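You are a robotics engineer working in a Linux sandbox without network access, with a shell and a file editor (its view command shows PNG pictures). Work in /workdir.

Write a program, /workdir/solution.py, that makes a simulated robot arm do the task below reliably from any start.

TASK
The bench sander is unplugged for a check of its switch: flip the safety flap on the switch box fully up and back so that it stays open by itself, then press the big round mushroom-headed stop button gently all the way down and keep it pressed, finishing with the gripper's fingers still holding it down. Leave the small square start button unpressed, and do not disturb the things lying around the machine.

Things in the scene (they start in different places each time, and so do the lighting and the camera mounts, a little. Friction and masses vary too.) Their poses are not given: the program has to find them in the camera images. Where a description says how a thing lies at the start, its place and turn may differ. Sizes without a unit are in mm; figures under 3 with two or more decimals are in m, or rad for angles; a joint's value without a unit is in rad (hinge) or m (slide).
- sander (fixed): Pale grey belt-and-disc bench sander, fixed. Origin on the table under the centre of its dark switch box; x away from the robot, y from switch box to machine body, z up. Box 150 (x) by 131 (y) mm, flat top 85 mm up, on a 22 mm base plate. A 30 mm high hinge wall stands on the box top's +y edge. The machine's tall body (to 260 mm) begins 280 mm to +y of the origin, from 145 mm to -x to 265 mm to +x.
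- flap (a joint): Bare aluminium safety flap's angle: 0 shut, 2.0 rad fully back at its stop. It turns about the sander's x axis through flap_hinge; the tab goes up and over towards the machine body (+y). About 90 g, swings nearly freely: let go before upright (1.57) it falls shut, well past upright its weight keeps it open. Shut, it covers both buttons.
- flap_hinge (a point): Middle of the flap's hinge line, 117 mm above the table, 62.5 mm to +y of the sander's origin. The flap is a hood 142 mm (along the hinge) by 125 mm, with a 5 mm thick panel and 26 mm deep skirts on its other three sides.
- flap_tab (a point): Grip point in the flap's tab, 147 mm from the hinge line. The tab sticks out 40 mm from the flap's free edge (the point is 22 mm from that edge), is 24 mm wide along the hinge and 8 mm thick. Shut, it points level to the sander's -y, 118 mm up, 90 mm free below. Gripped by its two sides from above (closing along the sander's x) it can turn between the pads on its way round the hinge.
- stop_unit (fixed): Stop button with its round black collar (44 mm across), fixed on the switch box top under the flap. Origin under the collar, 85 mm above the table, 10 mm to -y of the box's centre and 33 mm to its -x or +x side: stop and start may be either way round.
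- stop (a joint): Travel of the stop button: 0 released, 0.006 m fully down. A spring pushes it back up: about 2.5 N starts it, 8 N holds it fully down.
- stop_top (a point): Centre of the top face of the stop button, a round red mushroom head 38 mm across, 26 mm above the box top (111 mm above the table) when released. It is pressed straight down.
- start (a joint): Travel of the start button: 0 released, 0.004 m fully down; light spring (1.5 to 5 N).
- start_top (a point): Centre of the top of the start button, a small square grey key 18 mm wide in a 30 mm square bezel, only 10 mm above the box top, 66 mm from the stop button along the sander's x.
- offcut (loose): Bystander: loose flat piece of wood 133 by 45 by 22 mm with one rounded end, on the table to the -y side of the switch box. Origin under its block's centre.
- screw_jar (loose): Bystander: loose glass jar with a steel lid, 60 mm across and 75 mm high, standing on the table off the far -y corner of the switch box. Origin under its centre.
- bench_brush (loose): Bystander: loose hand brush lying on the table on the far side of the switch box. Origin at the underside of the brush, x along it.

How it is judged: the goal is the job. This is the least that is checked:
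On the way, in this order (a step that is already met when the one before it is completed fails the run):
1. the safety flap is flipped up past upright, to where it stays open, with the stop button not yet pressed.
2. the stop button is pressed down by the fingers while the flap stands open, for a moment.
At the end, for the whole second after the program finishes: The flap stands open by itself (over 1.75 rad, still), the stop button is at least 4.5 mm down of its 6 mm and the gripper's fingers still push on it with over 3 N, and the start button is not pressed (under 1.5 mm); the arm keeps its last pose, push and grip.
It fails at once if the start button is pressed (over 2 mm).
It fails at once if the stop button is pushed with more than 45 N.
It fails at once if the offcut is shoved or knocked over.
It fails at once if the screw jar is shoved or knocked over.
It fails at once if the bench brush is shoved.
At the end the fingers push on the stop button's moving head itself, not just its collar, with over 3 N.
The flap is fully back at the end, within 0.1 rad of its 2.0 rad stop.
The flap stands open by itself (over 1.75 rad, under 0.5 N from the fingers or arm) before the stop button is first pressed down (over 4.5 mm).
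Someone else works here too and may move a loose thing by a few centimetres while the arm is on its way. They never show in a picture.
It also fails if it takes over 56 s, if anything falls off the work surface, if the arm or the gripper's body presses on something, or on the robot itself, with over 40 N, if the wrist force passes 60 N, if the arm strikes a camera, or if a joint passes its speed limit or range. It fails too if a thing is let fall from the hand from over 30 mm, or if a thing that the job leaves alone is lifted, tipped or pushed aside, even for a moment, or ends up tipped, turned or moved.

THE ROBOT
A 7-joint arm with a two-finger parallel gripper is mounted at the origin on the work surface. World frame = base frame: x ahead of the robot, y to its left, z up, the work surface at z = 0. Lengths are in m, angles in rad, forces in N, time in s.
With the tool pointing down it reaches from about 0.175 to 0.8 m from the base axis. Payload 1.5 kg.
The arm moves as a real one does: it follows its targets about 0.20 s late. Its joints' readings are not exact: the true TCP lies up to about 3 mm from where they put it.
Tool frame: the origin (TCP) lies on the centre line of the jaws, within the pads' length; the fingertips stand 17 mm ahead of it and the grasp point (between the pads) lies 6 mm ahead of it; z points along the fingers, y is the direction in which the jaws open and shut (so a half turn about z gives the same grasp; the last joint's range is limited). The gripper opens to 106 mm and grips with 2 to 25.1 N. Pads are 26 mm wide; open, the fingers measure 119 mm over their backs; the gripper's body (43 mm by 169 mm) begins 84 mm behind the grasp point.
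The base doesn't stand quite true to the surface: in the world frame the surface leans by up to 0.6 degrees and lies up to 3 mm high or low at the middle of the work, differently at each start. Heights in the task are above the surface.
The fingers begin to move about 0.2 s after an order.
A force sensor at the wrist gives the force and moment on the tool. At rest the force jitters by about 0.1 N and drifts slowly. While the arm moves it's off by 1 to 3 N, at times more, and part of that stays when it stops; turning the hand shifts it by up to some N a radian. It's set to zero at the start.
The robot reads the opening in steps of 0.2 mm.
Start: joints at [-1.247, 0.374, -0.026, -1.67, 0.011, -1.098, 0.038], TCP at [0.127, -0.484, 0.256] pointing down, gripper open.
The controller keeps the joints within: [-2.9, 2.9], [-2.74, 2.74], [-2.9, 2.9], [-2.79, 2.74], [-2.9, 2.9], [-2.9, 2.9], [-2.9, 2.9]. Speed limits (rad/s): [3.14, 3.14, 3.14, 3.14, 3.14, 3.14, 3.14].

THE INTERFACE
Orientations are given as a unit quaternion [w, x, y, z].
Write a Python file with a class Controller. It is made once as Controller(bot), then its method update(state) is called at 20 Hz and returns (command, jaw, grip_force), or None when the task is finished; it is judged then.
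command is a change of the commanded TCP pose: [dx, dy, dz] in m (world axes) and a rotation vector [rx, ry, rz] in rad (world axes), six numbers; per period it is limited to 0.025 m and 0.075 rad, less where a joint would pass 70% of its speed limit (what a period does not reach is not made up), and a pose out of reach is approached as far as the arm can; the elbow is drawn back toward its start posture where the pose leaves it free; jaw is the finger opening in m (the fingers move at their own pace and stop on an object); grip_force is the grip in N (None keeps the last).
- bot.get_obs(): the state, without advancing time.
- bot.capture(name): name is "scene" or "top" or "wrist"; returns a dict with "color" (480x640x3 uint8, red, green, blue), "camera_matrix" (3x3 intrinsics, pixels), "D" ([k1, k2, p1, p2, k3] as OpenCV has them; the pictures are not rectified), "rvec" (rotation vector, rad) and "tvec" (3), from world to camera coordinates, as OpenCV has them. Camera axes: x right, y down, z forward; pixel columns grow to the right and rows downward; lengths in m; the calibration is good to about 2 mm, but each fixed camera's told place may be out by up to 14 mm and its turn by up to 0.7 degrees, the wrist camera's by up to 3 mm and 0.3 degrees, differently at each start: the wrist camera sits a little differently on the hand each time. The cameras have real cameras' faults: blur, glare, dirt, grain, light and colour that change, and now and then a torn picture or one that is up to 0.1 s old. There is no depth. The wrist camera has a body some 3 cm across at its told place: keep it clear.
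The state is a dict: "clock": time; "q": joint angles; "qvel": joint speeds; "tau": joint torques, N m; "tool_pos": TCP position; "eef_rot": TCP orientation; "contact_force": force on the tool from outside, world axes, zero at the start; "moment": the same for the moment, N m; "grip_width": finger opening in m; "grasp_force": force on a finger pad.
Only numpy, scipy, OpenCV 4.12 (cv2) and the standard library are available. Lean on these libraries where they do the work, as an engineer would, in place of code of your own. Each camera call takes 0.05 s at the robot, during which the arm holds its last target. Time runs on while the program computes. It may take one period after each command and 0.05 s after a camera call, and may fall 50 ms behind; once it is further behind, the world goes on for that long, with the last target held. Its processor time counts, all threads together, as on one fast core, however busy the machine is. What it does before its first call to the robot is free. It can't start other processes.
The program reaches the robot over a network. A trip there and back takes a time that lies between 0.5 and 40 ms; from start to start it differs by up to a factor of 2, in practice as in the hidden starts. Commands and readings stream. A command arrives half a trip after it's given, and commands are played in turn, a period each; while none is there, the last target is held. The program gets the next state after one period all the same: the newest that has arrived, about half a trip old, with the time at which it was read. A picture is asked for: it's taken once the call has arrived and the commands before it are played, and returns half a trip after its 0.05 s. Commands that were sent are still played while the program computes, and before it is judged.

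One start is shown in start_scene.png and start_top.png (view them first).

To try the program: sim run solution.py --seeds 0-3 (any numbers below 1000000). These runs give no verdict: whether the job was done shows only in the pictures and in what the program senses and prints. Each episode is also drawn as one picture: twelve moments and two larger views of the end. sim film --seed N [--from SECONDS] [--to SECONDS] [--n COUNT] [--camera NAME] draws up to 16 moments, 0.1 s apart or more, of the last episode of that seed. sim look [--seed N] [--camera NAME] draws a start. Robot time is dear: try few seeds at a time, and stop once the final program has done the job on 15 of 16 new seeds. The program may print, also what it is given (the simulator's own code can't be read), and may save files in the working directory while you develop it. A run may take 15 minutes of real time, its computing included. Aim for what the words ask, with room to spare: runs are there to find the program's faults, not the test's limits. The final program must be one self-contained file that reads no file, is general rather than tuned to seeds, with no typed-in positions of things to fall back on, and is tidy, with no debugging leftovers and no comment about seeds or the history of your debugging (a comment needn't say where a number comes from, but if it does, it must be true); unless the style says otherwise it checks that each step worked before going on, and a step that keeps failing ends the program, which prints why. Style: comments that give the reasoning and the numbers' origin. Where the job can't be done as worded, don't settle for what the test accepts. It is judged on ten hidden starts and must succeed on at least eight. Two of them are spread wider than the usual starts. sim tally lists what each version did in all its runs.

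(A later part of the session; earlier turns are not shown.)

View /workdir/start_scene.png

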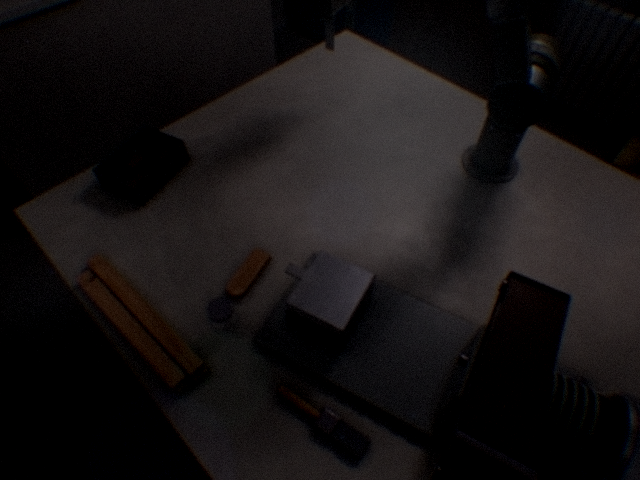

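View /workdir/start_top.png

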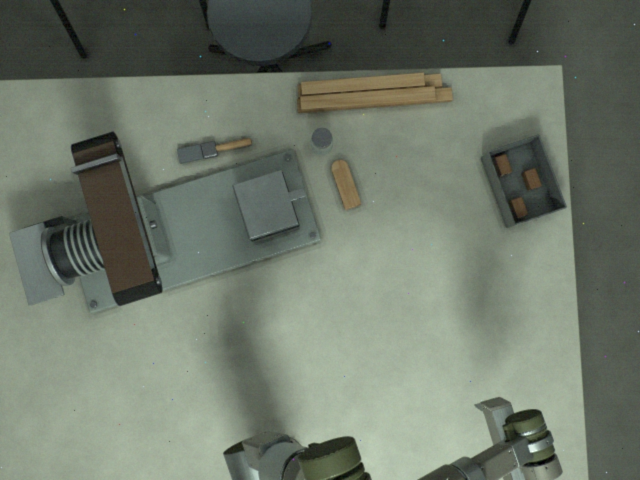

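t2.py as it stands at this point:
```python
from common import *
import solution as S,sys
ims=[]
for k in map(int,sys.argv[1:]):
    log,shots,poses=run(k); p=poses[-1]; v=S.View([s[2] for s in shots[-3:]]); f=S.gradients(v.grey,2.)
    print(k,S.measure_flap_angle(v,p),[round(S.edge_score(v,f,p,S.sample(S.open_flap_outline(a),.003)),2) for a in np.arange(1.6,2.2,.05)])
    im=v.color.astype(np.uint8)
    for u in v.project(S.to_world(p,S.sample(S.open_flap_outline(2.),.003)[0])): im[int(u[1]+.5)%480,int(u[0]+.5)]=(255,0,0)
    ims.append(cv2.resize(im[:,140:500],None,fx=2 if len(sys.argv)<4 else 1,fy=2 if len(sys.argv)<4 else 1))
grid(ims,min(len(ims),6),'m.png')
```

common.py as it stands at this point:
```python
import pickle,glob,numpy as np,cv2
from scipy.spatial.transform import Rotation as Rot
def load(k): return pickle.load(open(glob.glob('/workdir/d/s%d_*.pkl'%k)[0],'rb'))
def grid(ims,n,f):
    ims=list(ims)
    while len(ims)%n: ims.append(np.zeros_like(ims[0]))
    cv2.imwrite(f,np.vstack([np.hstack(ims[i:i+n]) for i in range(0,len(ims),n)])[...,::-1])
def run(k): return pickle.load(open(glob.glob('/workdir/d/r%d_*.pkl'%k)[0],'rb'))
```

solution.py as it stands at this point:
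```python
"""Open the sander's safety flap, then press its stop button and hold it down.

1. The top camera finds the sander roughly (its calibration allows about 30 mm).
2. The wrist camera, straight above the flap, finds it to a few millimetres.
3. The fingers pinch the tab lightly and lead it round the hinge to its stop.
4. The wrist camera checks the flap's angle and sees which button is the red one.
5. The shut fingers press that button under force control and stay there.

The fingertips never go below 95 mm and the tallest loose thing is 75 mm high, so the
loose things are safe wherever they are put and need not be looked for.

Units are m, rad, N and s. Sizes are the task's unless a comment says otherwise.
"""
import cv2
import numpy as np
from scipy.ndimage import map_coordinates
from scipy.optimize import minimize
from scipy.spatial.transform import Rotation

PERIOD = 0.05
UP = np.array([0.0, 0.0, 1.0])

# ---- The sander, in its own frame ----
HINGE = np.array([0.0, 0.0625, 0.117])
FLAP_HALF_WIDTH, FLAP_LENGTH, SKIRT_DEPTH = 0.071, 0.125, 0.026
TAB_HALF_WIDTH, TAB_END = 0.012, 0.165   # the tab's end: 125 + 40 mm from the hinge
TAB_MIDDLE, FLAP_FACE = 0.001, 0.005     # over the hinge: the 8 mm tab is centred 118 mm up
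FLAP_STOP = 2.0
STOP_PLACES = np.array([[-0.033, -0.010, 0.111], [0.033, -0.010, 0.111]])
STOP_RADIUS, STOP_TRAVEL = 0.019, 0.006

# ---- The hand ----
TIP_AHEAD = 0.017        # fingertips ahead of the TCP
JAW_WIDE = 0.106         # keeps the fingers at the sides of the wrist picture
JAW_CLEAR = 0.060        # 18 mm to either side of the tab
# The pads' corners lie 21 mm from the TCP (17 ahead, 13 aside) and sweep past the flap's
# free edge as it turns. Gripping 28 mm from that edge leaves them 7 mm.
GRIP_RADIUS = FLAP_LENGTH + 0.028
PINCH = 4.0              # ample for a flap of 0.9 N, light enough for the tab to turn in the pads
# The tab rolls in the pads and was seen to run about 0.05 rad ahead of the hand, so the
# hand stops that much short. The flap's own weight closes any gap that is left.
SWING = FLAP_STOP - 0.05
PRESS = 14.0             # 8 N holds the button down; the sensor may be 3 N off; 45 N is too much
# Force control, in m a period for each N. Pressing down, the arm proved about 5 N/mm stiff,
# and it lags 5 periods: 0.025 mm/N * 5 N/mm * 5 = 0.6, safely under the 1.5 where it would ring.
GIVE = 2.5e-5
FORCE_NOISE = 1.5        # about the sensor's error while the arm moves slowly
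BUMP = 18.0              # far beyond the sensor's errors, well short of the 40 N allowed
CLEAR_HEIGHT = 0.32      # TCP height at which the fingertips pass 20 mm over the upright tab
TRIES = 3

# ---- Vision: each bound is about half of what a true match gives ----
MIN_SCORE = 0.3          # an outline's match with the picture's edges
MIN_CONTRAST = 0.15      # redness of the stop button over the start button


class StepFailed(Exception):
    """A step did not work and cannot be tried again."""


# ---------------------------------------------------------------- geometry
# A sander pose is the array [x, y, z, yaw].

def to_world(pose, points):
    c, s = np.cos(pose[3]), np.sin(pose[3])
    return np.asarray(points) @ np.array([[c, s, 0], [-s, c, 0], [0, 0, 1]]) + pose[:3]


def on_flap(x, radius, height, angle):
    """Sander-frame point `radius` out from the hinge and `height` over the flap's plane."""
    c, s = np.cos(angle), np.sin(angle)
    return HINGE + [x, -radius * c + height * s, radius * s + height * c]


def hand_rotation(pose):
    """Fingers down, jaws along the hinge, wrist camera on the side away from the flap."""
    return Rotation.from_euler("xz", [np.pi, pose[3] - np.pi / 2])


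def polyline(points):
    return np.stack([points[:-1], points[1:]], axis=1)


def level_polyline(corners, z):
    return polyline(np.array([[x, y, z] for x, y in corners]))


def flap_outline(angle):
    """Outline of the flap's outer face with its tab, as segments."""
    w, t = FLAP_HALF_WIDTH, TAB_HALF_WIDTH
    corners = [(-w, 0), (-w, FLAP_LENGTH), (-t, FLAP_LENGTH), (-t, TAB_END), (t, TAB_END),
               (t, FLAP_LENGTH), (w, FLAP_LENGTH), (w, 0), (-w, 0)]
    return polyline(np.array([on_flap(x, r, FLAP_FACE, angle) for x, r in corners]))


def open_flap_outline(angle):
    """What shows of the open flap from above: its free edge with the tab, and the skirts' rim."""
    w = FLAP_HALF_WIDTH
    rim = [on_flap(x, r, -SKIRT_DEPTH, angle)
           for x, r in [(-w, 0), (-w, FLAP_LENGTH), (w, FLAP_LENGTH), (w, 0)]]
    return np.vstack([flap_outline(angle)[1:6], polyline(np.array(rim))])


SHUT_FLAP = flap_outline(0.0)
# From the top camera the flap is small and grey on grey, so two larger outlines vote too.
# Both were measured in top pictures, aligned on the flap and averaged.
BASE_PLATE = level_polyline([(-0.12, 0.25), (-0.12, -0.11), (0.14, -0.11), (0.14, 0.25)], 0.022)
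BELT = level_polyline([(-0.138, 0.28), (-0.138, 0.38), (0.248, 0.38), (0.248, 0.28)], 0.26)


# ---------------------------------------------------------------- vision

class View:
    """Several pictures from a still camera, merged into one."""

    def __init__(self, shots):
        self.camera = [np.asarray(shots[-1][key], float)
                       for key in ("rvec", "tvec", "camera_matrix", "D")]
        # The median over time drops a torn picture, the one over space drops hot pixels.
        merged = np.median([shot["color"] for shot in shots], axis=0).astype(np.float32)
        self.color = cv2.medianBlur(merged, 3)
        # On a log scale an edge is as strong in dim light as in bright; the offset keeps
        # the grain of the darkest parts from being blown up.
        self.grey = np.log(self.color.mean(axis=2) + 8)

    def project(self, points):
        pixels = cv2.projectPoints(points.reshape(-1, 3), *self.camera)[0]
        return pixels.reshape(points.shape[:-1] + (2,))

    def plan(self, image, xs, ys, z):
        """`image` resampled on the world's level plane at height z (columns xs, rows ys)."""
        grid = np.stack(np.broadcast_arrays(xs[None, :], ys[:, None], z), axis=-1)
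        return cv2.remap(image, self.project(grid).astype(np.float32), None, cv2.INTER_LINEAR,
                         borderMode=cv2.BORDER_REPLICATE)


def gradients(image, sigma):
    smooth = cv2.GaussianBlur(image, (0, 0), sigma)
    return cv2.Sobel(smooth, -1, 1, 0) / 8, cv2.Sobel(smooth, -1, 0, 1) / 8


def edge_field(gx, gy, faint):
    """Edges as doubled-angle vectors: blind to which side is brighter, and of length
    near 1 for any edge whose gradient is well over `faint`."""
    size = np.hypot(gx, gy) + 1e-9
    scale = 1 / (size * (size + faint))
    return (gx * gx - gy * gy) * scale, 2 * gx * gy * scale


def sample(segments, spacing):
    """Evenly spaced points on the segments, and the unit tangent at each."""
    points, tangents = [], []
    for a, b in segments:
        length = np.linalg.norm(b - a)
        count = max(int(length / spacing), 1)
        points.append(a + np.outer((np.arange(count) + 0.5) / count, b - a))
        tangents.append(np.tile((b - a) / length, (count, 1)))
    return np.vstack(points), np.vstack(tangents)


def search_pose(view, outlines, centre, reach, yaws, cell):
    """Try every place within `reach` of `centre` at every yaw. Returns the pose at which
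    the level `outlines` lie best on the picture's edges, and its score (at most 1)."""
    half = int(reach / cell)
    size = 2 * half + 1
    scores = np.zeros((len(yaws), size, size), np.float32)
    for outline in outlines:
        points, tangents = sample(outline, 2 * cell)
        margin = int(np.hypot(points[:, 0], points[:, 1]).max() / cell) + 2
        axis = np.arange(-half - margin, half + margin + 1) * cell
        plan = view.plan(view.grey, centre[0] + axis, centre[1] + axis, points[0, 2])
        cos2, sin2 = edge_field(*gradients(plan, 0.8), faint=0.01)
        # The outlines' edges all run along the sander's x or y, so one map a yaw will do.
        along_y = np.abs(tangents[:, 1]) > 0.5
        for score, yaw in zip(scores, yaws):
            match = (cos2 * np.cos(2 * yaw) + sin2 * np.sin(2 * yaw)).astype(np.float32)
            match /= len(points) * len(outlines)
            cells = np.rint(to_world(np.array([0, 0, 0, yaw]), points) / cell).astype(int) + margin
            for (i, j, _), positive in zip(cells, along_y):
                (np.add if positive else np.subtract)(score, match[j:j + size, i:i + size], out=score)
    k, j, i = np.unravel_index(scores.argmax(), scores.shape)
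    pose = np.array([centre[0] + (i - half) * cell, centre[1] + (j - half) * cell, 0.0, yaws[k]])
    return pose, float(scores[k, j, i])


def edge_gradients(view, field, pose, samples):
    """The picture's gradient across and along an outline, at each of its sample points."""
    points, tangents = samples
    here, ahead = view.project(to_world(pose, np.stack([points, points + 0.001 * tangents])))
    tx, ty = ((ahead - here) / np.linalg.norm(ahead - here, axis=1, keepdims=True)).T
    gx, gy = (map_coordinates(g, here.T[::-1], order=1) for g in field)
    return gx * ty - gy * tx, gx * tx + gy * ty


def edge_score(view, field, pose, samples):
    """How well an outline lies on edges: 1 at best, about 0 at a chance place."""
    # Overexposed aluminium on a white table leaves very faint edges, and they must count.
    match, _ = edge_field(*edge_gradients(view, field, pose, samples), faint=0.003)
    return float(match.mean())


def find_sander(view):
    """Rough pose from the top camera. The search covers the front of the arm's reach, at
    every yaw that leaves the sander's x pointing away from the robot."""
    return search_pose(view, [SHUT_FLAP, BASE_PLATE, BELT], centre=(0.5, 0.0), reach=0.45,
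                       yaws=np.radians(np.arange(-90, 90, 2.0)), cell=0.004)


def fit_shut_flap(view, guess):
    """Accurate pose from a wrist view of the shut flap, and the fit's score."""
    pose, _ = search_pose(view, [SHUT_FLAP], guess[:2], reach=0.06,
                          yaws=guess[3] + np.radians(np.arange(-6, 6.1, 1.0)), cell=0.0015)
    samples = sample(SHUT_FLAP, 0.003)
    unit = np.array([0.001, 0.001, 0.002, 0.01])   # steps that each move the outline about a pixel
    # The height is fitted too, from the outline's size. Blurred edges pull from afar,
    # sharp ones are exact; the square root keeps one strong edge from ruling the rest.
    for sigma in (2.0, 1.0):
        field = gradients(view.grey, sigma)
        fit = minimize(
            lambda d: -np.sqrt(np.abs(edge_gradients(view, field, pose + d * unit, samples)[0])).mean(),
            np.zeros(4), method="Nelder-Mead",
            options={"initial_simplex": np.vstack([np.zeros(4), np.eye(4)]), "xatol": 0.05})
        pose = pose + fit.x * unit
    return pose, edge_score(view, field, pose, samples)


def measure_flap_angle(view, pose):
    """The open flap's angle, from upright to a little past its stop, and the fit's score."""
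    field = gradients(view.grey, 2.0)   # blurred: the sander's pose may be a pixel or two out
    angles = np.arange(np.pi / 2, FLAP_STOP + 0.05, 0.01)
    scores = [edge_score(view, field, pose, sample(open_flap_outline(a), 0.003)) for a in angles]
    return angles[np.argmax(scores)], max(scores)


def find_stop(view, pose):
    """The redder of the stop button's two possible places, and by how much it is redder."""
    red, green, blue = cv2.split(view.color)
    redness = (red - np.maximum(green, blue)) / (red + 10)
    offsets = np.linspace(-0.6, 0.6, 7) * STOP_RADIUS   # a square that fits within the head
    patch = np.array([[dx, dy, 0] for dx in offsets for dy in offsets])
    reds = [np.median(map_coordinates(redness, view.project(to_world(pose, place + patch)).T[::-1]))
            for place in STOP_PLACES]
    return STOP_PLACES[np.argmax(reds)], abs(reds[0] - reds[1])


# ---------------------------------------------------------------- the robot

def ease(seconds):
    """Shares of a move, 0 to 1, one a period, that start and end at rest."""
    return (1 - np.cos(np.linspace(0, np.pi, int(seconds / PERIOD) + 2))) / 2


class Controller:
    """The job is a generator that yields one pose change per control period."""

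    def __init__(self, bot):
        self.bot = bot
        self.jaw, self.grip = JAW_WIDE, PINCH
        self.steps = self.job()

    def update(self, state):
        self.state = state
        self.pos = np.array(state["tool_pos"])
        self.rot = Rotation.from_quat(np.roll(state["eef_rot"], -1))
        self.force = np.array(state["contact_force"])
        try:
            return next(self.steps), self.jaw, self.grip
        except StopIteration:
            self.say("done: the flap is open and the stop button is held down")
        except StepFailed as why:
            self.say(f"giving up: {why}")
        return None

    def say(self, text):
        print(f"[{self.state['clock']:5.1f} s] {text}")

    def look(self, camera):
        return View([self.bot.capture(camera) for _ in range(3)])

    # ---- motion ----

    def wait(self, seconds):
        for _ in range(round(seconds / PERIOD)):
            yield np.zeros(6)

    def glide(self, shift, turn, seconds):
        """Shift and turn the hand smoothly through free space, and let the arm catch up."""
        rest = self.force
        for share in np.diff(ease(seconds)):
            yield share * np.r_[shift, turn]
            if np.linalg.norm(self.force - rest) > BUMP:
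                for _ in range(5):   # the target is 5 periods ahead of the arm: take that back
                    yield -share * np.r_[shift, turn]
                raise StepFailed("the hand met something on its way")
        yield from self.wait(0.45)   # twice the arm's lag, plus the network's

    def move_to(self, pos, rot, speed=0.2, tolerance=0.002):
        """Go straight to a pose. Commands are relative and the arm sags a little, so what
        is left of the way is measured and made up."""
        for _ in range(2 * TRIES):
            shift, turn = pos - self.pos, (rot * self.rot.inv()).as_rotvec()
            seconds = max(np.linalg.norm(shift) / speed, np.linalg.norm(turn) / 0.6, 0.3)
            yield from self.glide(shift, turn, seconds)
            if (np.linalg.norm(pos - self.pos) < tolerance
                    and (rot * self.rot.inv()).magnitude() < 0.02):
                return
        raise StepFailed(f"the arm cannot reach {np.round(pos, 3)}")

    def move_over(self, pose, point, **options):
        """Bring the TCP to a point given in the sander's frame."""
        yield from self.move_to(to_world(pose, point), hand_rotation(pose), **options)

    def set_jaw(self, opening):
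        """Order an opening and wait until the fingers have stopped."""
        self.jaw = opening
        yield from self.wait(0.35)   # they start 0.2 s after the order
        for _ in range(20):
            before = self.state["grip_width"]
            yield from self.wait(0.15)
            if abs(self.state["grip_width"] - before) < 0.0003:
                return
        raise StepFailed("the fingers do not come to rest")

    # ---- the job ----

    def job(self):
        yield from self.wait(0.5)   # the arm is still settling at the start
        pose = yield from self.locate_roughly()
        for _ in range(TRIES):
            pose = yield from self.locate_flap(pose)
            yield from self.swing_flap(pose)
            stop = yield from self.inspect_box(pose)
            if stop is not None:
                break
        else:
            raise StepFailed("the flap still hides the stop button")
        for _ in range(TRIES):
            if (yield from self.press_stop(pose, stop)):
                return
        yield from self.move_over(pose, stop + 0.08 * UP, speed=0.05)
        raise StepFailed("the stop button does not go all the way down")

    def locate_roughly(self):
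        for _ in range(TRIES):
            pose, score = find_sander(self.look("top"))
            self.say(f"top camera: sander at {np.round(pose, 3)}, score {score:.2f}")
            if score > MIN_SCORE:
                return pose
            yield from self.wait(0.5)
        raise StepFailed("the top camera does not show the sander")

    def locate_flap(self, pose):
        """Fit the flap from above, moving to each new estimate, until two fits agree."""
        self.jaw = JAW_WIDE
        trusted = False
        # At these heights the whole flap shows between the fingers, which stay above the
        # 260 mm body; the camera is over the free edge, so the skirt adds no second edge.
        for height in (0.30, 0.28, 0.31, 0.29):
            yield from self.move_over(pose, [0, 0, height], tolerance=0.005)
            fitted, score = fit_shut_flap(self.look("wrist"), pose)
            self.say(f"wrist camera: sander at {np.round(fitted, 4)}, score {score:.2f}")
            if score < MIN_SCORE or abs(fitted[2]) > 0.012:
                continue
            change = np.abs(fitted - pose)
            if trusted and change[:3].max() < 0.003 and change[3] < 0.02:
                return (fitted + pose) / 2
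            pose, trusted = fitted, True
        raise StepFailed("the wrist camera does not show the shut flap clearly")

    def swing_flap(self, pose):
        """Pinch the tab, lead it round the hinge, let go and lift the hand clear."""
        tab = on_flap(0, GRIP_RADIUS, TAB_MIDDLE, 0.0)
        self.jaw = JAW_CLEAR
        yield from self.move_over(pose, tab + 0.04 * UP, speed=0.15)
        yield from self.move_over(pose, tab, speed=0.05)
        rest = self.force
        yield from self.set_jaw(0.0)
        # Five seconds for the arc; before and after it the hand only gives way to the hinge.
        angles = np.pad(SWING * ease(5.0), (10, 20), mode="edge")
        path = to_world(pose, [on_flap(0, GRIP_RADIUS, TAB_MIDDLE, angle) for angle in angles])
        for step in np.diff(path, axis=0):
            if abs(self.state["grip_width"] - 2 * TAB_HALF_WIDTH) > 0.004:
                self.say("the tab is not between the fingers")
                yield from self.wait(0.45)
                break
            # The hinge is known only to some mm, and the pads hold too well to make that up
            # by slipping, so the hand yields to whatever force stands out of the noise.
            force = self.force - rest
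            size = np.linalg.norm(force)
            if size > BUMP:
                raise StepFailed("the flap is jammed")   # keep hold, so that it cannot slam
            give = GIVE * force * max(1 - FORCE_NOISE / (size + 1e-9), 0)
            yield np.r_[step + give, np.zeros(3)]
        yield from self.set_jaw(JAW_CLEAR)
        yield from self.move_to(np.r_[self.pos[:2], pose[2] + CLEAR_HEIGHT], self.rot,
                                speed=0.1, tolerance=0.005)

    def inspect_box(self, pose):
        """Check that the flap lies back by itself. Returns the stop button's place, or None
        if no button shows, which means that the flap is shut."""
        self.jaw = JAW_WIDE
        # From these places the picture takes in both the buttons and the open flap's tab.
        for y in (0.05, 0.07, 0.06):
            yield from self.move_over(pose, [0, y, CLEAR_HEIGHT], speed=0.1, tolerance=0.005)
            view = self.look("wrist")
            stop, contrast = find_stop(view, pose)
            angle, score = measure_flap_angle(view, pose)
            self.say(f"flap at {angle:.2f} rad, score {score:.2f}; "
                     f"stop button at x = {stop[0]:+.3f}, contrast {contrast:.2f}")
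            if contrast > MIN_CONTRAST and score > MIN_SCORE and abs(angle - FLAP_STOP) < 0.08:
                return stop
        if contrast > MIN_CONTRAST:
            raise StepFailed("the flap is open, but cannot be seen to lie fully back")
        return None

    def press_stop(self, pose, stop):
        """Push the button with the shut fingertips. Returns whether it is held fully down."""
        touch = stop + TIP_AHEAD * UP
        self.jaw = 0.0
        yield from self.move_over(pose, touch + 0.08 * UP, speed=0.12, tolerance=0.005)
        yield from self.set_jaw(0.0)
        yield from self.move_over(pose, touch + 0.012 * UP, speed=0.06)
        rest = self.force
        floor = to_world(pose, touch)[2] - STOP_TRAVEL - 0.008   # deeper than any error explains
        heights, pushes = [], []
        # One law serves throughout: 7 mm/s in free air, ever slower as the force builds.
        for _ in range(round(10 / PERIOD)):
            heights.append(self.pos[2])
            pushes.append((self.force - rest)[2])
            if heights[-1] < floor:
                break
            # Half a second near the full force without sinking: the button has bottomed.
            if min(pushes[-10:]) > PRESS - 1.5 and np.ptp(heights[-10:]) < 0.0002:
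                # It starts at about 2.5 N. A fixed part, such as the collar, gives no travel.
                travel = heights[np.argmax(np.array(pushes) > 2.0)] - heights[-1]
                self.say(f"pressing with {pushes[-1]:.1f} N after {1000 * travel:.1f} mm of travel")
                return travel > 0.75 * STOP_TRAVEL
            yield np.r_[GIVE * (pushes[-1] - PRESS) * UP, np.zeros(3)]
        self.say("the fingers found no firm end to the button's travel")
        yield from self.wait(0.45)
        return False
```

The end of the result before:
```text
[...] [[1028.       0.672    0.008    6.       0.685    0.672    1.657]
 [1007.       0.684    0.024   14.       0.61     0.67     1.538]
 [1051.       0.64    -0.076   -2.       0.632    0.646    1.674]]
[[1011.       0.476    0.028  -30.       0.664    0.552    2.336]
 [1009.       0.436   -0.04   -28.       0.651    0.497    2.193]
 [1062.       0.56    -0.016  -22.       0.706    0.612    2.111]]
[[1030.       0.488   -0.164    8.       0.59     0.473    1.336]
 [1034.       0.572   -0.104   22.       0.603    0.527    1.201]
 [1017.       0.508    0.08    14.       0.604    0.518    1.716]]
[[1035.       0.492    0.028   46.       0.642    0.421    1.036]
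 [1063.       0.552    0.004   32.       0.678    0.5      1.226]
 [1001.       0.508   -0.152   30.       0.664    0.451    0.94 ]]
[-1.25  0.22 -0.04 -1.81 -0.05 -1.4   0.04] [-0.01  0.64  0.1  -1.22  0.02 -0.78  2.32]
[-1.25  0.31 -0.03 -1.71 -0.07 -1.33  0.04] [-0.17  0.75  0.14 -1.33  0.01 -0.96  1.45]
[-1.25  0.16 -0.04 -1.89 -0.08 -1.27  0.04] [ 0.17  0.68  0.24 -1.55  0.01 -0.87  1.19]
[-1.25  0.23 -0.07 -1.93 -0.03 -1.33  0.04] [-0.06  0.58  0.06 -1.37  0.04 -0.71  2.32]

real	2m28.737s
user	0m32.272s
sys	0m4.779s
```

```bash
cd /workdir; python3 - <<'E'
s=open('solution.py').read()
def rep(a,b):
    global s
    assert s.count(a)==1,a
    s=s.replace(a,b)
rep('''                # It starts at about 2.5 N. A fixed part, such as the collar, gives no travel.
''','''                # Travel is counted from 2 N, about where the button starts; each N of sensor
                # error hides 1 mm of it. Half will do: a fixed part, like the collar, gives none.
''')
rep("travel > 0.75 * STOP_TRAVEL","travel > STOP_TRAVEL / 2")
rep('''            for (i, j, _), positive in zip(cells, along_y):
                (np.add if positive else np.subtract)(score, match[j:j + size, i:i + size], out=score)
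''','''            for i, j, _ in cells[along_y]:
                score += match[j:j + size, i:i + size]
            for i, j, _ in cells[~along_y]:
                score -= match[j:j + size, i:i + size]
''')
rep('''# The outlines' edges all run along the sander's x or y, so one map a yaw will do.''',
'''# The outlines' edges all run along the sander's x or y, so one map a yaw will do:
        # it is positive on edges along y and negative on edges along x.''')
rep('''        fit = minimize(
            lambda d: -np.sqrt(np.abs(edge_gradients(view, field, pose + d * unit, samples)[0])).mean(),
            np.zeros(4), method="Nelder-Mead",
            options={"initial_simplex": np.vstack([np.zeros(4), np.eye(4)]), "xatol": 0.05})
''','''        fit = minimize(cost, np.zeros(4), args=(pose, field), method="Nelder-Mead",
                       options={"initial_simplex": np.eye(5, 4, -1), "xatol": 0.05})
''')
rep('''    # The height is fitted too, from the outline's size. Blurred edges pull from afar,
    # sharp ones are exact; the square root keeps one strong edge from ruling the rest.
''','''
    def cost(change, start, field):
        across, _ = edge_gradients(view, field, start + change * unit, samples)
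        return -np.sqrt(np.abs(across)).mean()   # the root keeps one strong edge from ruling

    # The height is fitted too, from the outline's size. Blurred edges pull from afar,
    # sharp ones are exact.
''')
rep('''# ---- Vision: each bound is about half of what a true match gives ----''','''# ---- Vision: each bound is at most half of what a true match was seen to give ----''')
rep('''def level_polyline''','''def describe(pose):
    return "({:.4f}, {:.4f}, {:.4f}) m, turned {:.3f} rad".format(*pose)


def level_polyline''') if False else None
rep('''def polyline(points):''','''def describe(pose):
    return "({:.4f}, {:.4f}, {:.4f}) m, turned {:.3f} rad".format(*pose)


def polyline(points):''')
rep("{np.round(pose, 3)}, score","{describe(pose)}, score")
rep("{np.round(fitted, 4)}","{describe(fitted)}")
rep('''            if score < MIN_SCORE or abs(fitted[2]) > 0.012:
''','''            # The table's height and lean and the arm's and camera's errors add up to 15 mm.
            if score < MIN_SCORE or abs(fitted[2]) > 0.015:
''')
rep("add up to 15 mm.","stay within 15 mm.")
rep("The fingertips never go below 95 mm and","The fingertips stay about 100 mm up or higher and")
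rep('''and the tallest loose thing is 75 mm high, so the
loose things are safe''','''and the tallest loose thing is 75 mm high,
so the loose things are safe''')
rep("# 8 N holds the button down;","# 8 N holds the button down;")
rep("safely under the 1.5 where it would ring","safely under the 1.5 where it goes unstable")
open('solution.py','w').write(s)
E
cat solution.py; cat solution.py wrap.txt > dbg.py; sim run dbg.py --seeds 1011,1028,1035,1001
```

```text
"""Open the sander's safety flap, then press its stop button and hold it down.

1. The top camera finds the sander roughly (its calibration allows about 30 mm).
2. The wrist camera, straight above the flap, finds it to a few millimetres.
3. The fingers pinch the tab lightly and lead it round the hinge to its stop.
4. The wrist camera checks the flap's angle and sees which button is the red one.
5. The shut fingers press that button under force control and stay there.

The fingertips stay about 100 mm up or higher and the tallest loose thing is 75 mm high,
so the loose things are safe wherever they are put and need not be looked for.

Units are m, rad, N and s. Sizes are the task's unless a comment says otherwise.
"""
import cv2
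import numpy as np
from scipy.ndimage import map_coordinates
from scipy.optimize import minimize
from scipy.spatial.transform import Rotation

PERIOD = 0.05
UP = np.array([0.0, 0.0, 1.0])

# ---- The sander, in its own frame ----
HINGE = np.array([0.0, 0.0625, 0.117])
FLAP_HALF_WIDTH, FLAP_LENGTH, SKIRT_DEPTH = 0.071, 0.125, 0.026
TAB_HALF_WIDTH, TAB_END = 0.012, 0.165   # the tab's end: 125 + 40 mm from the hinge
TAB_MIDDLE, FLAP_FACE = 0.001, 0.005     # over the hinge: the 8 mm tab is centred 118 mm up
FLAP_STOP = 2.0
STOP_PLACES = np.array([[-0.033, -0.010, 0.111], [0.033, -0.010, 0.111]])
STOP_RADIUS, STOP_TRAVEL = 0.019, 0.006

# ---- The hand ----
TIP_AHEAD = 0.017        # fingertips ahead of the TCP
JAW_WIDE = 0.106         # keeps the fingers at the sides of the wrist picture
JAW_CLEAR = 0.060        # 18 mm to either side of the tab
# The pads' corners lie 21 mm from the TCP (17 ahead, 13 aside) and sweep past the flap's
# free edge as it turns. Gripping 28 mm from that edge leaves them 7 mm.
GRIP_RADIUS = FLAP_LENGTH + 0.028
PINCH = 4.0              # ample for a flap of 0.9 N, light enough for the tab to turn in the pads
# The tab rolls in the pads and was seen to run about 0.05 rad ahead of the hand, so the
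# hand stops that much short. The flap's own weight closes any gap that is left.
SWING = FLAP_STOP - 0.05
PRESS = 14.0             # 8 N holds the button down; the sensor may be 3 N off; 45 N is too much
# Force control, in m a period for each N. Pressing down, the arm proved about 5 N/mm stiff,
# and it lags 5 periods: 0.025 mm/N * 5 N/mm * 5 = 0.6, safely under the 1.5 where it goes unstable.
GIVE = 2.5e-5
FORCE_NOISE = 1.5        # about the sensor's error while the arm moves slowly
BUMP = 18.0              # far beyond the sensor's errors, well short of the 40 N allowed
CLEAR_HEIGHT = 0.32      # TCP height at which the fingertips pass 20 mm over the upright tab
TRIES = 3

# ---- Vision: each bound is at most half of what a true match was seen to give ----
MIN_SCORE = 0.3          # an outline's match with the picture's edges
MIN_CONTRAST = 0.15      # redness of the stop button over the start button


class StepFailed(Exception):
    """A step did not work and cannot be tried again."""


# ---------------------------------------------------------------- geometry
# A sander pose is the array [x, y, z, yaw].

def to_world(pose, points):
    c, s = np.cos(pose[3]), np.sin(pose[3])
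    return np.asarray(points) @ np.array([[c, s, 0], [-s, c, 0], [0, 0, 1]]) + pose[:3]


def on_flap(x, radius, height, angle):
    """Sander-frame point `radius` out from the hinge and `height` over the flap's plane."""
    c, s = np.cos(angle), np.sin(angle)
    return HINGE + [x, -radius * c + height * s, radius * s + height * c]


def hand_rotation(pose):
    """Fingers down, jaws along the hinge, wrist camera on the side away from the flap."""
    return Rotation.from_euler("xz", [np.pi, pose[3] - np.pi / 2])


def describe(pose):
    return "({:.4f}, {:.4f}, {:.4f}) m, turned {:.3f} rad".format(*pose)


def polyline(points):
    return np.stack([points[:-1], points[1:]], axis=1)


def level_polyline(corners, z):
    return polyline(np.array([[x, y, z] for x, y in corners]))


def flap_outline(angle):
    """Outline of the flap's outer face with its tab, as segments."""
    w, t = FLAP_HALF_WIDTH, TAB_HALF_WIDTH
    corners = [(-w, 0), (-w, FLAP_LENGTH), (-t, FLAP_LENGTH), (-t, TAB_END), (t, TAB_END),
               (t, FLAP_LENGTH), (w, FLAP_LENGTH), (w, 0), (-w, 0)]
    return polyline(np.array([on_flap(x, r, FLAP_FACE, angle) for x, r in corners]))


def open_flap_outline(angle):
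    """What shows of the open flap from above: its free edge with the tab, and the skirts' rim."""
    w = FLAP_HALF_WIDTH
    rim = [on_flap(x, r, -SKIRT_DEPTH, angle)
           for x, r in [(-w, 0), (-w, FLAP_LENGTH), (w, FLAP_LENGTH), (w, 0)]]
    return np.vstack([flap_outline(angle)[1:6], polyline(np.array(rim))])


SHUT_FLAP = flap_outline(0.0)
# From the top camera the flap is small and grey on grey, so two larger outlines vote too.
# Both were measured in top pictures, aligned on the flap and averaged.
BASE_PLATE = level_polyline([(-0.12, 0.25), (-0.12, -0.11), (0.14, -0.11), (0.14, 0.25)], 0.022)
BELT = level_polyline([(-0.138, 0.28), (-0.138, 0.38), (0.248, 0.38), (0.248, 0.28)], 0.26)


# ---------------------------------------------------------------- vision

class View:
    """Several pictures from a still camera, merged into one."""

    def __init__(self, shots):
        self.camera = [np.asarray(shots[-1][key], float)
                       for key in ("rvec", "tvec", "camera_matrix", "D")]
        # The median over time drops a torn picture, the one over space drops hot pixels.
        merged = np.median([shot["color"] for shot in shots], axis=0).astype(np.float32)
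        self.color = cv2.medianBlur(merged, 3)
        # On a log scale an edge is as strong in dim light as in bright; the offset keeps
        # the grain of the darkest parts from being blown up.
        self.grey = np.log(self.color.mean(axis=2) + 8)

    def project(self, points):
        pixels = cv2.projectPoints(points.reshape(-1, 3), *self.camera)[0]
        return pixels.reshape(points.shape[:-1] + (2,))

    def plan(self, image, xs, ys, z):
        """`image` resampled on the world's level plane at height z (columns xs, rows ys)."""
        grid = np.stack(np.broadcast_arrays(xs[None, :], ys[:, None], z), axis=-1)
        return cv2.remap(image, self.project(grid).astype(np.float32), None, cv2.INTER_LINEAR,
                         borderMode=cv2.BORDER_REPLICATE)


def gradients(image, sigma):
    smooth = cv2.GaussianBlur(image, (0, 0), sigma)
    return cv2.Sobel(smooth, -1, 1, 0) / 8, cv2.Sobel(smooth, -1, 0, 1) / 8


def edge_field(gx, gy, faint):
    """Edges as doubled-angle vectors: blind to which side is brighter, and of length
    near 1 for any edge whose gradient is well over `faint`."""
    size = np.hypot(gx, gy) + 1e-9
    scale = 1 / (size * (size + faint))
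    return (gx * gx - gy * gy) * scale, 2 * gx * gy * scale


def sample(segments, spacing):
    """Evenly spaced points on the segments, and the unit tangent at each."""
    points, tangents = [], []
    for a, b in segments:
        length = np.linalg.norm(b - a)
        count = max(int(length / spacing), 1)
        points.append(a + np.outer((np.arange(count) + 0.5) / count, b - a))
        tangents.append(np.tile((b - a) / length, (count, 1)))
    return np.vstack(points), np.vstack(tangents)


def search_pose(view, outlines, centre, reach, yaws, cell):
    """Try every place within `reach` of `centre` at every yaw. Returns the pose at which
    the level `outlines` lie best on the picture's edges, and its score (at most 1)."""
    half = int(reach / cell)
    size = 2 * half + 1
    scores = np.zeros((len(yaws), size, size), np.float32)
    for outline in outlines:
        points, tangents = sample(outline, 2 * cell)
        margin = int(np.hypot(points[:, 0], points[:, 1]).max() / cell) + 2
        axis = np.arange(-half - margin, half + margin + 1) * cell
        plan = view.plan(view.grey, centre[0] + axis, centre[1] + axis, points[0, 2])
        cos2, sin2 = edge_field(*gradients(plan, 0.8), faint=0.01)
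        # The outlines' edges all run along the sander's x or y, so one map a yaw will do:
        # it is positive on edges along y and negative on edges along x.
        along_y = np.abs(tangents[:, 1]) > 0.5
        for score, yaw in zip(scores, yaws):
            match = (cos2 * np.cos(2 * yaw) + sin2 * np.sin(2 * yaw)).astype(np.float32)
            match /= len(points) * len(outlines)
            cells = np.rint(to_world(np.array([0, 0, 0, yaw]), points) / cell).astype(int) + margin
            for i, j, _ in cells[along_y]:
                score += match[j:j + size, i:i + size]
            for i, j, _ in cells[~along_y]:
                score -= match[j:j + size, i:i + size]
    k, j, i = np.unravel_index(scores.argmax(), scores.shape)
    pose = np.array([centre[0] + (i - half) * cell, centre[1] + (j - half) * cell, 0.0, yaws[k]])
    return pose, float(scores[k, j, i])


def edge_gradients(view, field, pose, samples):
    """The picture's gradient across and along an outline, at each of its sample points."""
    points, tangents = samples
    here, ahead = view.project(to_world(pose, np.stack([points, points + 0.001 * tangents])))
    tx, ty = ((ahead - here) / np.linalg.norm(ahead - here, axis=1, keepdims=True)).T
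    gx, gy = (map_coordinates(g, here.T[::-1], order=1) for g in field)
    return gx * ty - gy * tx, gx * tx + gy * ty


def edge_score(view, field, pose, samples):
    """How well an outline lies on edges: 1 at best, about 0 at a chance place."""
    # Overexposed aluminium on a white table leaves very faint edges, and they must count.
    match, _ = edge_field(*edge_gradients(view, field, pose, samples), faint=0.003)
    return float(match.mean())


def find_sander(view):
    """Rough pose from the top camera. The search covers the front of the arm's reach, at
    every yaw that leaves the sander's x pointing away from the robot."""
    return search_pose(view, [SHUT_FLAP, BASE_PLATE, BELT], centre=(0.5, 0.0), reach=0.45,
                       yaws=np.radians(np.arange(-90, 90, 2.0)), cell=0.004)


def fit_shut_flap(view, guess):
    """Accurate pose from a wrist view of the shut flap, and the fit's score."""
    pose, _ = search_pose(view, [SHUT_FLAP], guess[:2], reach=0.06,
                          yaws=guess[3] + np.radians(np.arange(-6, 6.1, 1.0)), cell=0.0015)
    samples = sample(SHUT_FLAP, 0.003)
    unit = np.array([0.001, 0.001, 0.002, 0.01])   # steps that each move the outline about a pixel

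    def cost(change, start, field):
        across, _ = edge_gradients(view, field, start + change * unit, samples)
        return -np.sqrt(np.abs(across)).mean()   # the root keeps one strong edge from ruling

    # The height is fitted too, from the outline's size. Blurred edges pull from afar,
    # sharp ones are exact.
    for sigma in (2.0, 1.0):
        field = gradients(view.grey, sigma)
        fit = minimize(cost, np.zeros(4), args=(pose, field), method="Nelder-Mead",
                       options={"initial_simplex": np.eye(5, 4, -1), "xatol": 0.05})
        pose = pose + fit.x * unit
    return pose, edge_score(view, field, pose, samples)


def measure_flap_angle(view, pose):
    """The open flap's angle, from upright to a little past its stop, and the fit's score."""
    field = gradients(view.grey, 2.0)   # blurred: the sander's pose may be a pixel or two out
    angles = np.arange(np.pi / 2, FLAP_STOP + 0.05, 0.01)
    scores = [edge_score(view, field, pose, sample(open_flap_outline(a), 0.003)) for a in angles]
    return angles[np.argmax(scores)], max(scores)


def find_stop(view, pose):
    """The redder of the stop button's two possible places, and by how much it is redder."""
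    red, green, blue = cv2.split(view.color)
    redness = (red - np.maximum(green, blue)) / (red + 10)
    offsets = np.linspace(-0.6, 0.6, 7) * STOP_RADIUS   # a square that fits within the head
    patch = np.array([[dx, dy, 0] for dx in offsets for dy in offsets])
    reds = [np.median(map_coordinates(redness, view.project(to_world(pose, place + patch)).T[::-1]))
            for place in STOP_PLACES]
    return STOP_PLACES[np.argmax(reds)], abs(reds[0] - reds[1])


# ---------------------------------------------------------------- the robot

def ease(seconds):
    """Shares of a move, 0 to 1, one a period, that start and end at rest."""
    return (1 - np.cos(np.linspace(0, np.pi, int(seconds / PERIOD) + 2))) / 2


class Controller:
    """The job is a generator that yields one pose change per control period."""

    def __init__(self, bot):
        self.bot = bot
        self.jaw, self.grip = JAW_WIDE, PINCH
        self.steps = self.job()

    def update(self, state):
        self.state = state
        self.pos = np.array(state["tool_pos"])
        self.rot = Rotation.from_quat(np.roll(state["eef_rot"], -1))
        self.force = np.array(state["contact_force"])
        try:
            return next(self.steps), self.jaw, self.grip
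        except StopIteration:
            self.say("done: the flap is open and the stop button is held down")
        except StepFailed as why:
            self.say(f"giving up: {why}")
        return None

    def say(self, text):
        print(f"[{self.state['clock']:5.1f} s] {text}")

    def look(self, camera):
        return View([self.bot.capture(camera) for _ in range(3)])

    # ---- motion ----

    def wait(self, seconds):
        for _ in range(round(seconds / PERIOD)):
            yield np.zeros(6)

    def glide(self, shift, turn, seconds):
        """Shift and turn the hand smoothly through free space, and let the arm catch up."""
        rest = self.force
        for share in np.diff(ease(seconds)):
            yield share * np.r_[shift, turn]
            if np.linalg.norm(self.force - rest) > BUMP:
                for _ in range(5):   # the target is 5 periods ahead of the arm: take that back
                    yield -share * np.r_[shift, turn]
                raise StepFailed("the hand met something on its way")
        yield from self.wait(0.45)   # twice the arm's lag, plus the network's

    def move_to(self, pos, rot, speed=0.2, tolerance=0.002):
        """Go straight to a pose. Commands are relative and the arm sags a little, so what
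        is left of the way is measured and made up."""
        for _ in range(2 * TRIES):
            shift, turn = pos - self.pos, (rot * self.rot.inv()).as_rotvec()
            seconds = max(np.linalg.norm(shift) / speed, np.linalg.norm(turn) / 0.6, 0.3)
            yield from self.glide(shift, turn, seconds)
            if (np.linalg.norm(pos - self.pos) < tolerance
                    and (rot * self.rot.inv()).magnitude() < 0.02):
                return
        raise StepFailed(f"the arm cannot reach {np.round(pos, 3)}")

    def move_over(self, pose, point, **options):
        """Bring the TCP to a point given in the sander's frame."""
        yield from self.move_to(to_world(pose, point), hand_rotation(pose), **options)

    def set_jaw(self, opening):
        """Order an opening and wait until the fingers have stopped."""
        self.jaw = opening
        yield from self.wait(0.35)   # they start 0.2 s after the order
        for _ in range(20):
            before = self.state["grip_width"]
            yield from self.wait(0.15)
            if abs(self.state["grip_width"] - before) < 0.0003:
                return
        raise StepFailed("the fingers do not come to rest")

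    # ---- the job ----

    def job(self):
        yield from self.wait(0.5)   # the arm is still settling at the start
        pose = yield from self.locate_roughly()
        for _ in range(TRIES):
            pose = yield from self.locate_flap(pose)
            yield from self.swing_flap(pose)
            stop = yield from self.inspect_box(pose)
            if stop is not None:
                break
        else:
            raise StepFailed("the flap still hides the stop button")
        for _ in range(TRIES):
            if (yield from self.press_stop(pose, stop)):
                return
        yield from self.move_over(pose, stop + 0.08 * UP, speed=0.05)
        raise StepFailed("the stop button does not go all the way down")

    def locate_roughly(self):
        for _ in range(TRIES):
            pose, score = find_sander(self.look("top"))
            self.say(f"top camera: sander at {describe(pose)}, score {score:.2f}")
            if score > MIN_SCORE:
                return pose
            yield from self.wait(0.5)
        raise StepFailed("the top camera does not show the sander")

    def locate_flap(self, pose):
        """Fit the flap from above, moving to each new estimate, until two fits agree."""
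        self.jaw = JAW_WIDE
        trusted = False
        # At these heights the whole flap shows between the fingers, which stay above the
        # 260 mm body; the camera is over the free edge, so the skirt adds no second edge.
        for height in (0.30, 0.28, 0.31, 0.29):
            yield from self.move_over(pose, [0, 0, height], tolerance=0.005)
            fitted, score = fit_shut_flap(self.look("wrist"), pose)
            self.say(f"wrist camera: sander at {describe(fitted)}, score {score:.2f}")
            # The table's height and lean and the arm's and camera's errors stay within 15 mm.
            if score < MIN_SCORE or abs(fitted[2]) > 0.015:
                continue
            change = np.abs(fitted - pose)
            if trusted and change[:3].max() < 0.003 and change[3] < 0.02:
                return (fitted + pose) / 2
            pose, trusted = fitted, True
        raise StepFailed("the wrist camera does not show the shut flap clearly")

    def swing_flap(self, pose):
        """Pinch the tab, lead it round the hinge, let go and lift the hand clear."""
        tab = on_flap(0, GRIP_RADIUS, TAB_MIDDLE, 0.0)
        self.jaw = JAW_CLEAR
        yield from self.move_over(pose, tab + 0.04 * UP, speed=0.15)
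        yield from self.move_over(pose, tab, speed=0.05)
        rest = self.force
        yield from self.set_jaw(0.0)
        # Five seconds for the arc; before and after it the hand only gives way to the hinge.
        angles = np.pad(SWING * ease(5.0), (10, 20), mode="edge")
        path = to_world(pose, [on_flap(0, GRIP_RADIUS, TAB_MIDDLE, angle) for angle in angles])
        for step in np.diff(path, axis=0):
            if abs(self.state["grip_width"] - 2 * TAB_HALF_WIDTH) > 0.004:
                self.say("the tab is not between the fingers")
                yield from self.wait(0.45)
                break
            # The hinge is known only to some mm, and the pads hold too well to make that up
            # by slipping, so the hand yields to whatever force stands out of the noise.
            force = self.force - rest
            size = np.linalg.norm(force)
            if size > BUMP:
                raise StepFailed("the flap is jammed")   # keep hold, so that it cannot slam
            give = GIVE * force * max(1 - FORCE_NOISE / (size + 1e-9), 0)
            yield np.r_[step + give, np.zeros(3)]
        yield from self.set_jaw(JAW_CLEAR)
        yield from self.move_to(np.r_[self.pos[:2], pose[2] + CLEAR_HEIGHT], self.rot,
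                                speed=0.1, tolerance=0.005)

    def inspect_box(self, pose):
        """Check that the flap lies back by itself. Returns the stop button's place, or None
        if no button shows, which means that the flap is shut."""
        self.jaw = JAW_WIDE
        # From these places the picture takes in both the buttons and the open flap's tab.
        for y in (0.05, 0.07, 0.06):
            yield from self.move_over(pose, [0, y, CLEAR_HEIGHT], speed=0.1, tolerance=0.005)
            view = self.look("wrist")
            stop, contrast = find_stop(view, pose)
            angle, score = measure_flap_angle(view, pose)
            self.say(f"flap at {angle:.2f} rad, score {score:.2f}; "
                     f"stop button at x = {stop[0]:+.3f}, contrast {contrast:.2f}")
            if contrast > MIN_CONTRAST and score > MIN_SCORE and abs(angle - FLAP_STOP) < 0.08:
                return stop
        if contrast > MIN_CONTRAST:
            raise StepFailed("the flap is open, but cannot be seen to lie fully back")
        return None

    def press_stop(self, pose, stop):
        """Push the button with the shut fingertips. Returns whether it is held fully down."""
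        touch = stop + TIP_AHEAD * UP
        self.jaw = 0.0
        yield from self.move_over(pose, touch + 0.08 * UP, speed=0.12, tolerance=0.005)
        yield from self.set_jaw(0.0)
        yield from self.move_over(pose, touch + 0.012 * UP, speed=0.06)
        rest = self.force
        floor = to_world(pose, touch)[2] - STOP_TRAVEL - 0.008   # deeper than any error explains
        heights, pushes = [], []
        # One law serves throughout: 7 mm/s in free air, ever slower as the force builds.
        for _ in range(round(10 / PERIOD)):
            heights.append(self.pos[2])
            pushes.append((self.force - rest)[2])
            if heights[-1] < floor:
                break
            # Half a second near the full force without sinking: the button has bottomed.
            if min(pushes[-10:]) > PRESS - 1.5 and np.ptp(heights[-10:]) < 0.0002:
                # Travel is counted from 2 N, about where the button starts; each N of sensor
                # error hides 1 mm of it. Half will do: a fixed part, like the collar, gives none.
                travel = heights[np.argmax(np.array(pushes) > 2.0)] - heights[-1]
                self.say(f"pressing with {pushes[-1]:.1f} N after {1000 * travel:.1f} mm of travel")
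                return travel > STOP_TRAVEL / 2
            yield np.r_[GIVE * (pushes[-1] - PRESS) * UP, np.zeros(3)]
        self.say("the fingers found no firm end to the button's travel")
        yield from self.wait(0.45)
        return False
seed 1011: ran (27.47 s, 0.45 s of it while the program computed)
  peaks (forces smoothed over 0.04 s; joint_speed as a share of its limit): {'wrist_N': 15.18, 'joint_speed': 0.39}
  printed:
    [  0.5 s] top camera: sander at (0.4960, 0.0120, 0.0000) m, turned -0.524 rad, score 0.65
    [  4.7 s] wrist camera: sander at (0.4725, 0.0091, 0.0001) m, turned -0.500 rad, score 0.90
    [  5.6 s] wrist camera: sander at (0.4720, 0.0089, 0.0002) m, turned -0.500 rad, score 0.91
    [ 18.7 s] flap at 2.02 rad, score 0.72; stop button at x = -0.033, contrast 0.61
    [ 26.2 s] pressing with 14.5 N after 6.1 mm of travel
    [ 26.2 s] done: the flap is open and the stop button is held down
    log r7_130588
seed 1028: ran (28.53 s, 0.47 s of it while the program computed)
  peaks (forces smoothed over 0.04 s; joint_speed as a share of its limit): {'wrist_N': 14.36, 'joint_speed': 0.24}
  printed:
    [  0.5 s] top camera: sander at (0.6840, 0.0040, 0.0000) m, turned 0.105 rad, score 0.71
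    [  5.3 s] wrist camera: sander at (0.6830, 0.0070, -0.0018) m, turned 0.110 rad, score 0.91
    [  6.2 s] wrist camera: sander at (0.6829, 0.0070, -0.0019) m, turned 0.109 rad, score 0.92
    [ 19.4 s] flap at 2.03 rad, score 0.68; stop button at x = -0.033, contrast 0.58
    [ 27.2 s] pressing with 13.6 N after 5.7 mm of travel
    [ 27.2 s] done: the flap is open and the stop button is held down
    log r9_114912
seed 1035: ran (28.42 s, 0.62 s of it while the program computed)
  peaks (forces smoothed over 0.04 s; joint_speed as a share of its limit): {'wrist_N': 14.74, 'joint_speed': 0.18}
  printed:
    [  0.5 s] top camera: sander at (0.5160, 0.0280, 0.0000) m, turned 0.768 rad, score 0.64
    [  5.0 s] wrist camera: sander at (0.5094, 0.0294, -0.0009) m, turned 0.766 rad, score 0.87
    [  5.9 s] wrist camera: sander at (0.5084, 0.0300, -0.0023) m, turned 0.765 rad, score 0.90
    [ 19.1 s] flap at 2.00 rad, score 0.72; stop button at x = +0.033, contrast 0.69
    [ 27.1 s] pressing with 13.7 N after 6.0 mm of travel
    [ 27.1 s] done: the flap is open and the stop button is held down
    log r8_93162
seed 1001: ran (27.22 s, 0.5 s of it while the program computed)
  peaks (forces smoothed over 0.04 s; joint_speed as a share of its limit): {'wrist_N': 14.57, 'joint_speed': 0.17}
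  printed:
    [  0.5 s] top camera: sander at (0.4960, -0.1840, 0.0000) m, turned 0.524 rad, score 0.71
    [  4.0 s] wrist camera: sander at (0.4974, -0.1728, -0.0023) m, turned 0.542 rad, score 0.91
    [  4.9 s] wrist camera: sander at (0.4974, -0.1728, -0.0023) m, turned 0.549 rad, score 0.91
    [ 18.2 s] flap at 2.01 rad, score 0.72; stop button at x = +0.033, contrast 0.68
    [ 25.9 s] pressing with 13.8 N after 6.1 mm of travel
    [ 25.9 s] done: the flap is open and the stop button is held down
    log r6_150489
seed 1001 drawn, picture: /workdir/pics/film_30_1001.png
seed 1011 drawn, picture: /workdir/pics/film_30_1011.png
seed 1028 drawn, picture: /workdir/pics/film_30_1028.png
seed 1035 drawn, picture: /workdir/pics/film_30_1035.png
4 run
```

View /workdir/pics/film_30_1028.png

```bash
cd /workdir; python3 t2.py 6 7 8 9 3 5; python3 - <<'E'
from common import *
for k in range(2,10):
    log,_,ps=run(k); F=np.array([s['contact_force'] for s,r in log if 0.02<s['grip_width']<0.028 and s['grasp_force']>1]); 
    p=ps[-1]; s=log[-1][0]
    print(k,np.linalg.norm(F,axis=1).max().round(1), (s['tool_pos'][2]-p[2]-.122).round(4))
E
```

View /workdir/m.png

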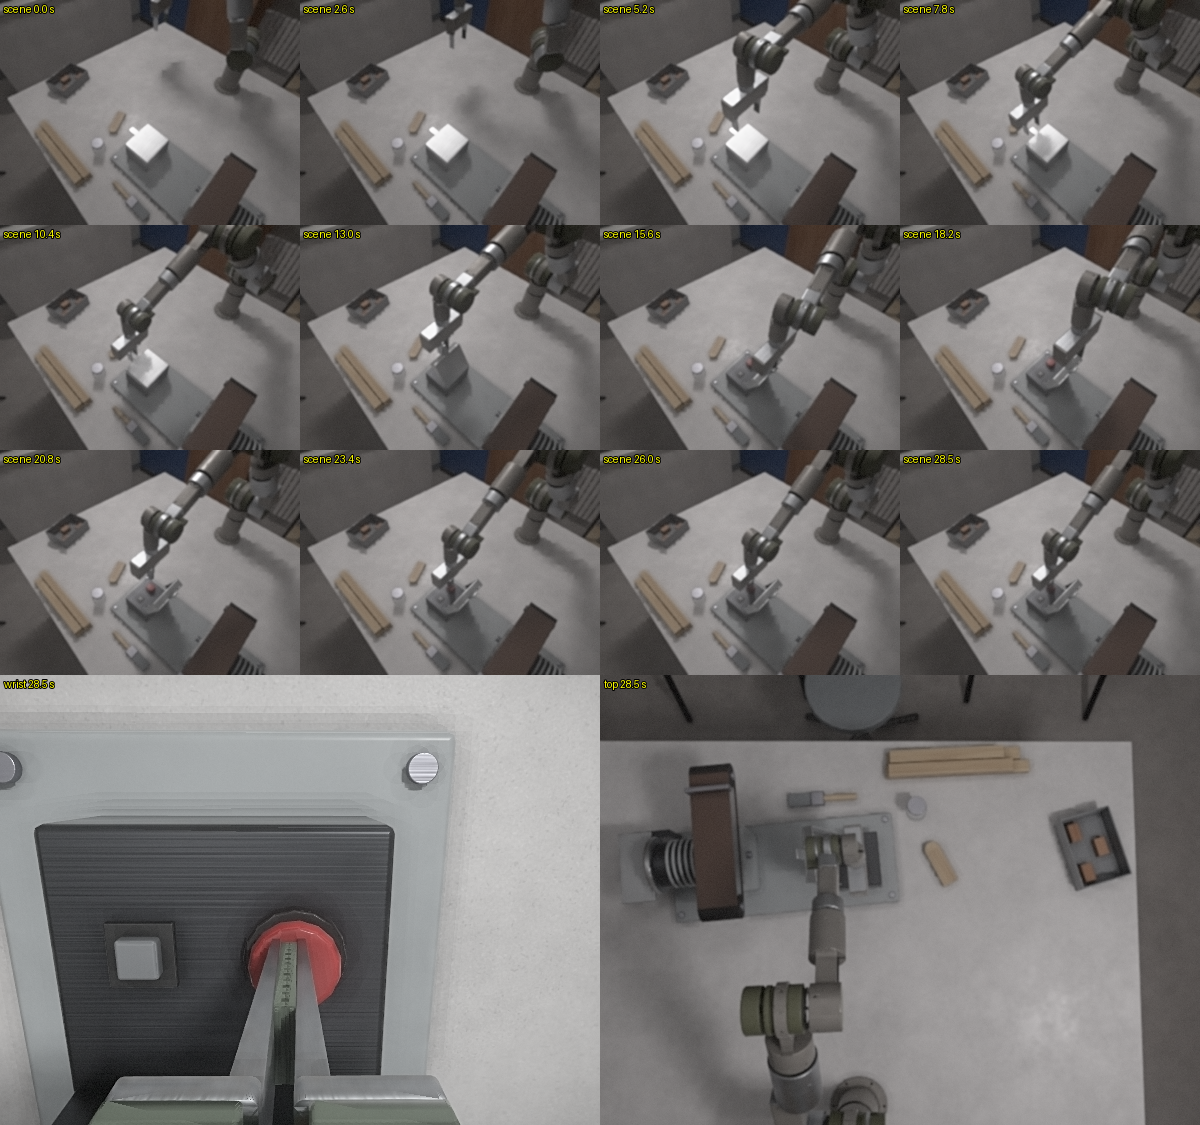

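```text
6 (np.float64(2.010796326794897), 0.7201524295294172) [-0.21, 0.03, 0.06, 0.24, 0.27, 0.17, 0.28, 0.58, 0.66, 0.31, 0.28, 0.26, 0.4]
7 (np.float64(2.0207963267948967), 0.7240746951609353) [-0.15, -0.02, 0.1, 0.27, 0.36, 0.18, 0.31, 0.45, 0.67, 0.47, 0.26, 0.22, 0.36]
8 (np.float64(2.000796326794897), 0.7239380943215605) [-0.22, -0.1, 0.04, 0.14, 0.18, 0.09, 0.25, 0.49, 0.73, 0.43, 0.38, 0.37, 0.53]
9 (np.float64(2.030796326794897), 0.6751583474122473) [-0.16, 0.01, -0.04, 0.13, 0.22, 0.07, 0.2, 0.37, 0.62, 0.52, 0.34, 0.32, 0.39]
3 (np.float64(2.010796326794897), 0.8103289919621329) [-0.13, 0.01, 0.05, 0.21, 0.26, 0.17, 0.31, 0.39, 0.79, 0.41, 0.39, 0.31, 0.51]
5 (np.float64(1.990796326794897), 0.8638238302533101) [-0.21, -0.02, 0.07, 0.22, 0.21, 0.25, 0.32, 0.57, 0.82, 0.39, 0.33, 0.36, 0.44]
2 5.5 -0.0018
3 6.8 0.0006
4 8.8 -0.0005
5 5.7 -0.0001
6 7.7 0.0018
7 6.5 0.0017
8 7.8 -0.0003
9 10.4 0.0037
```

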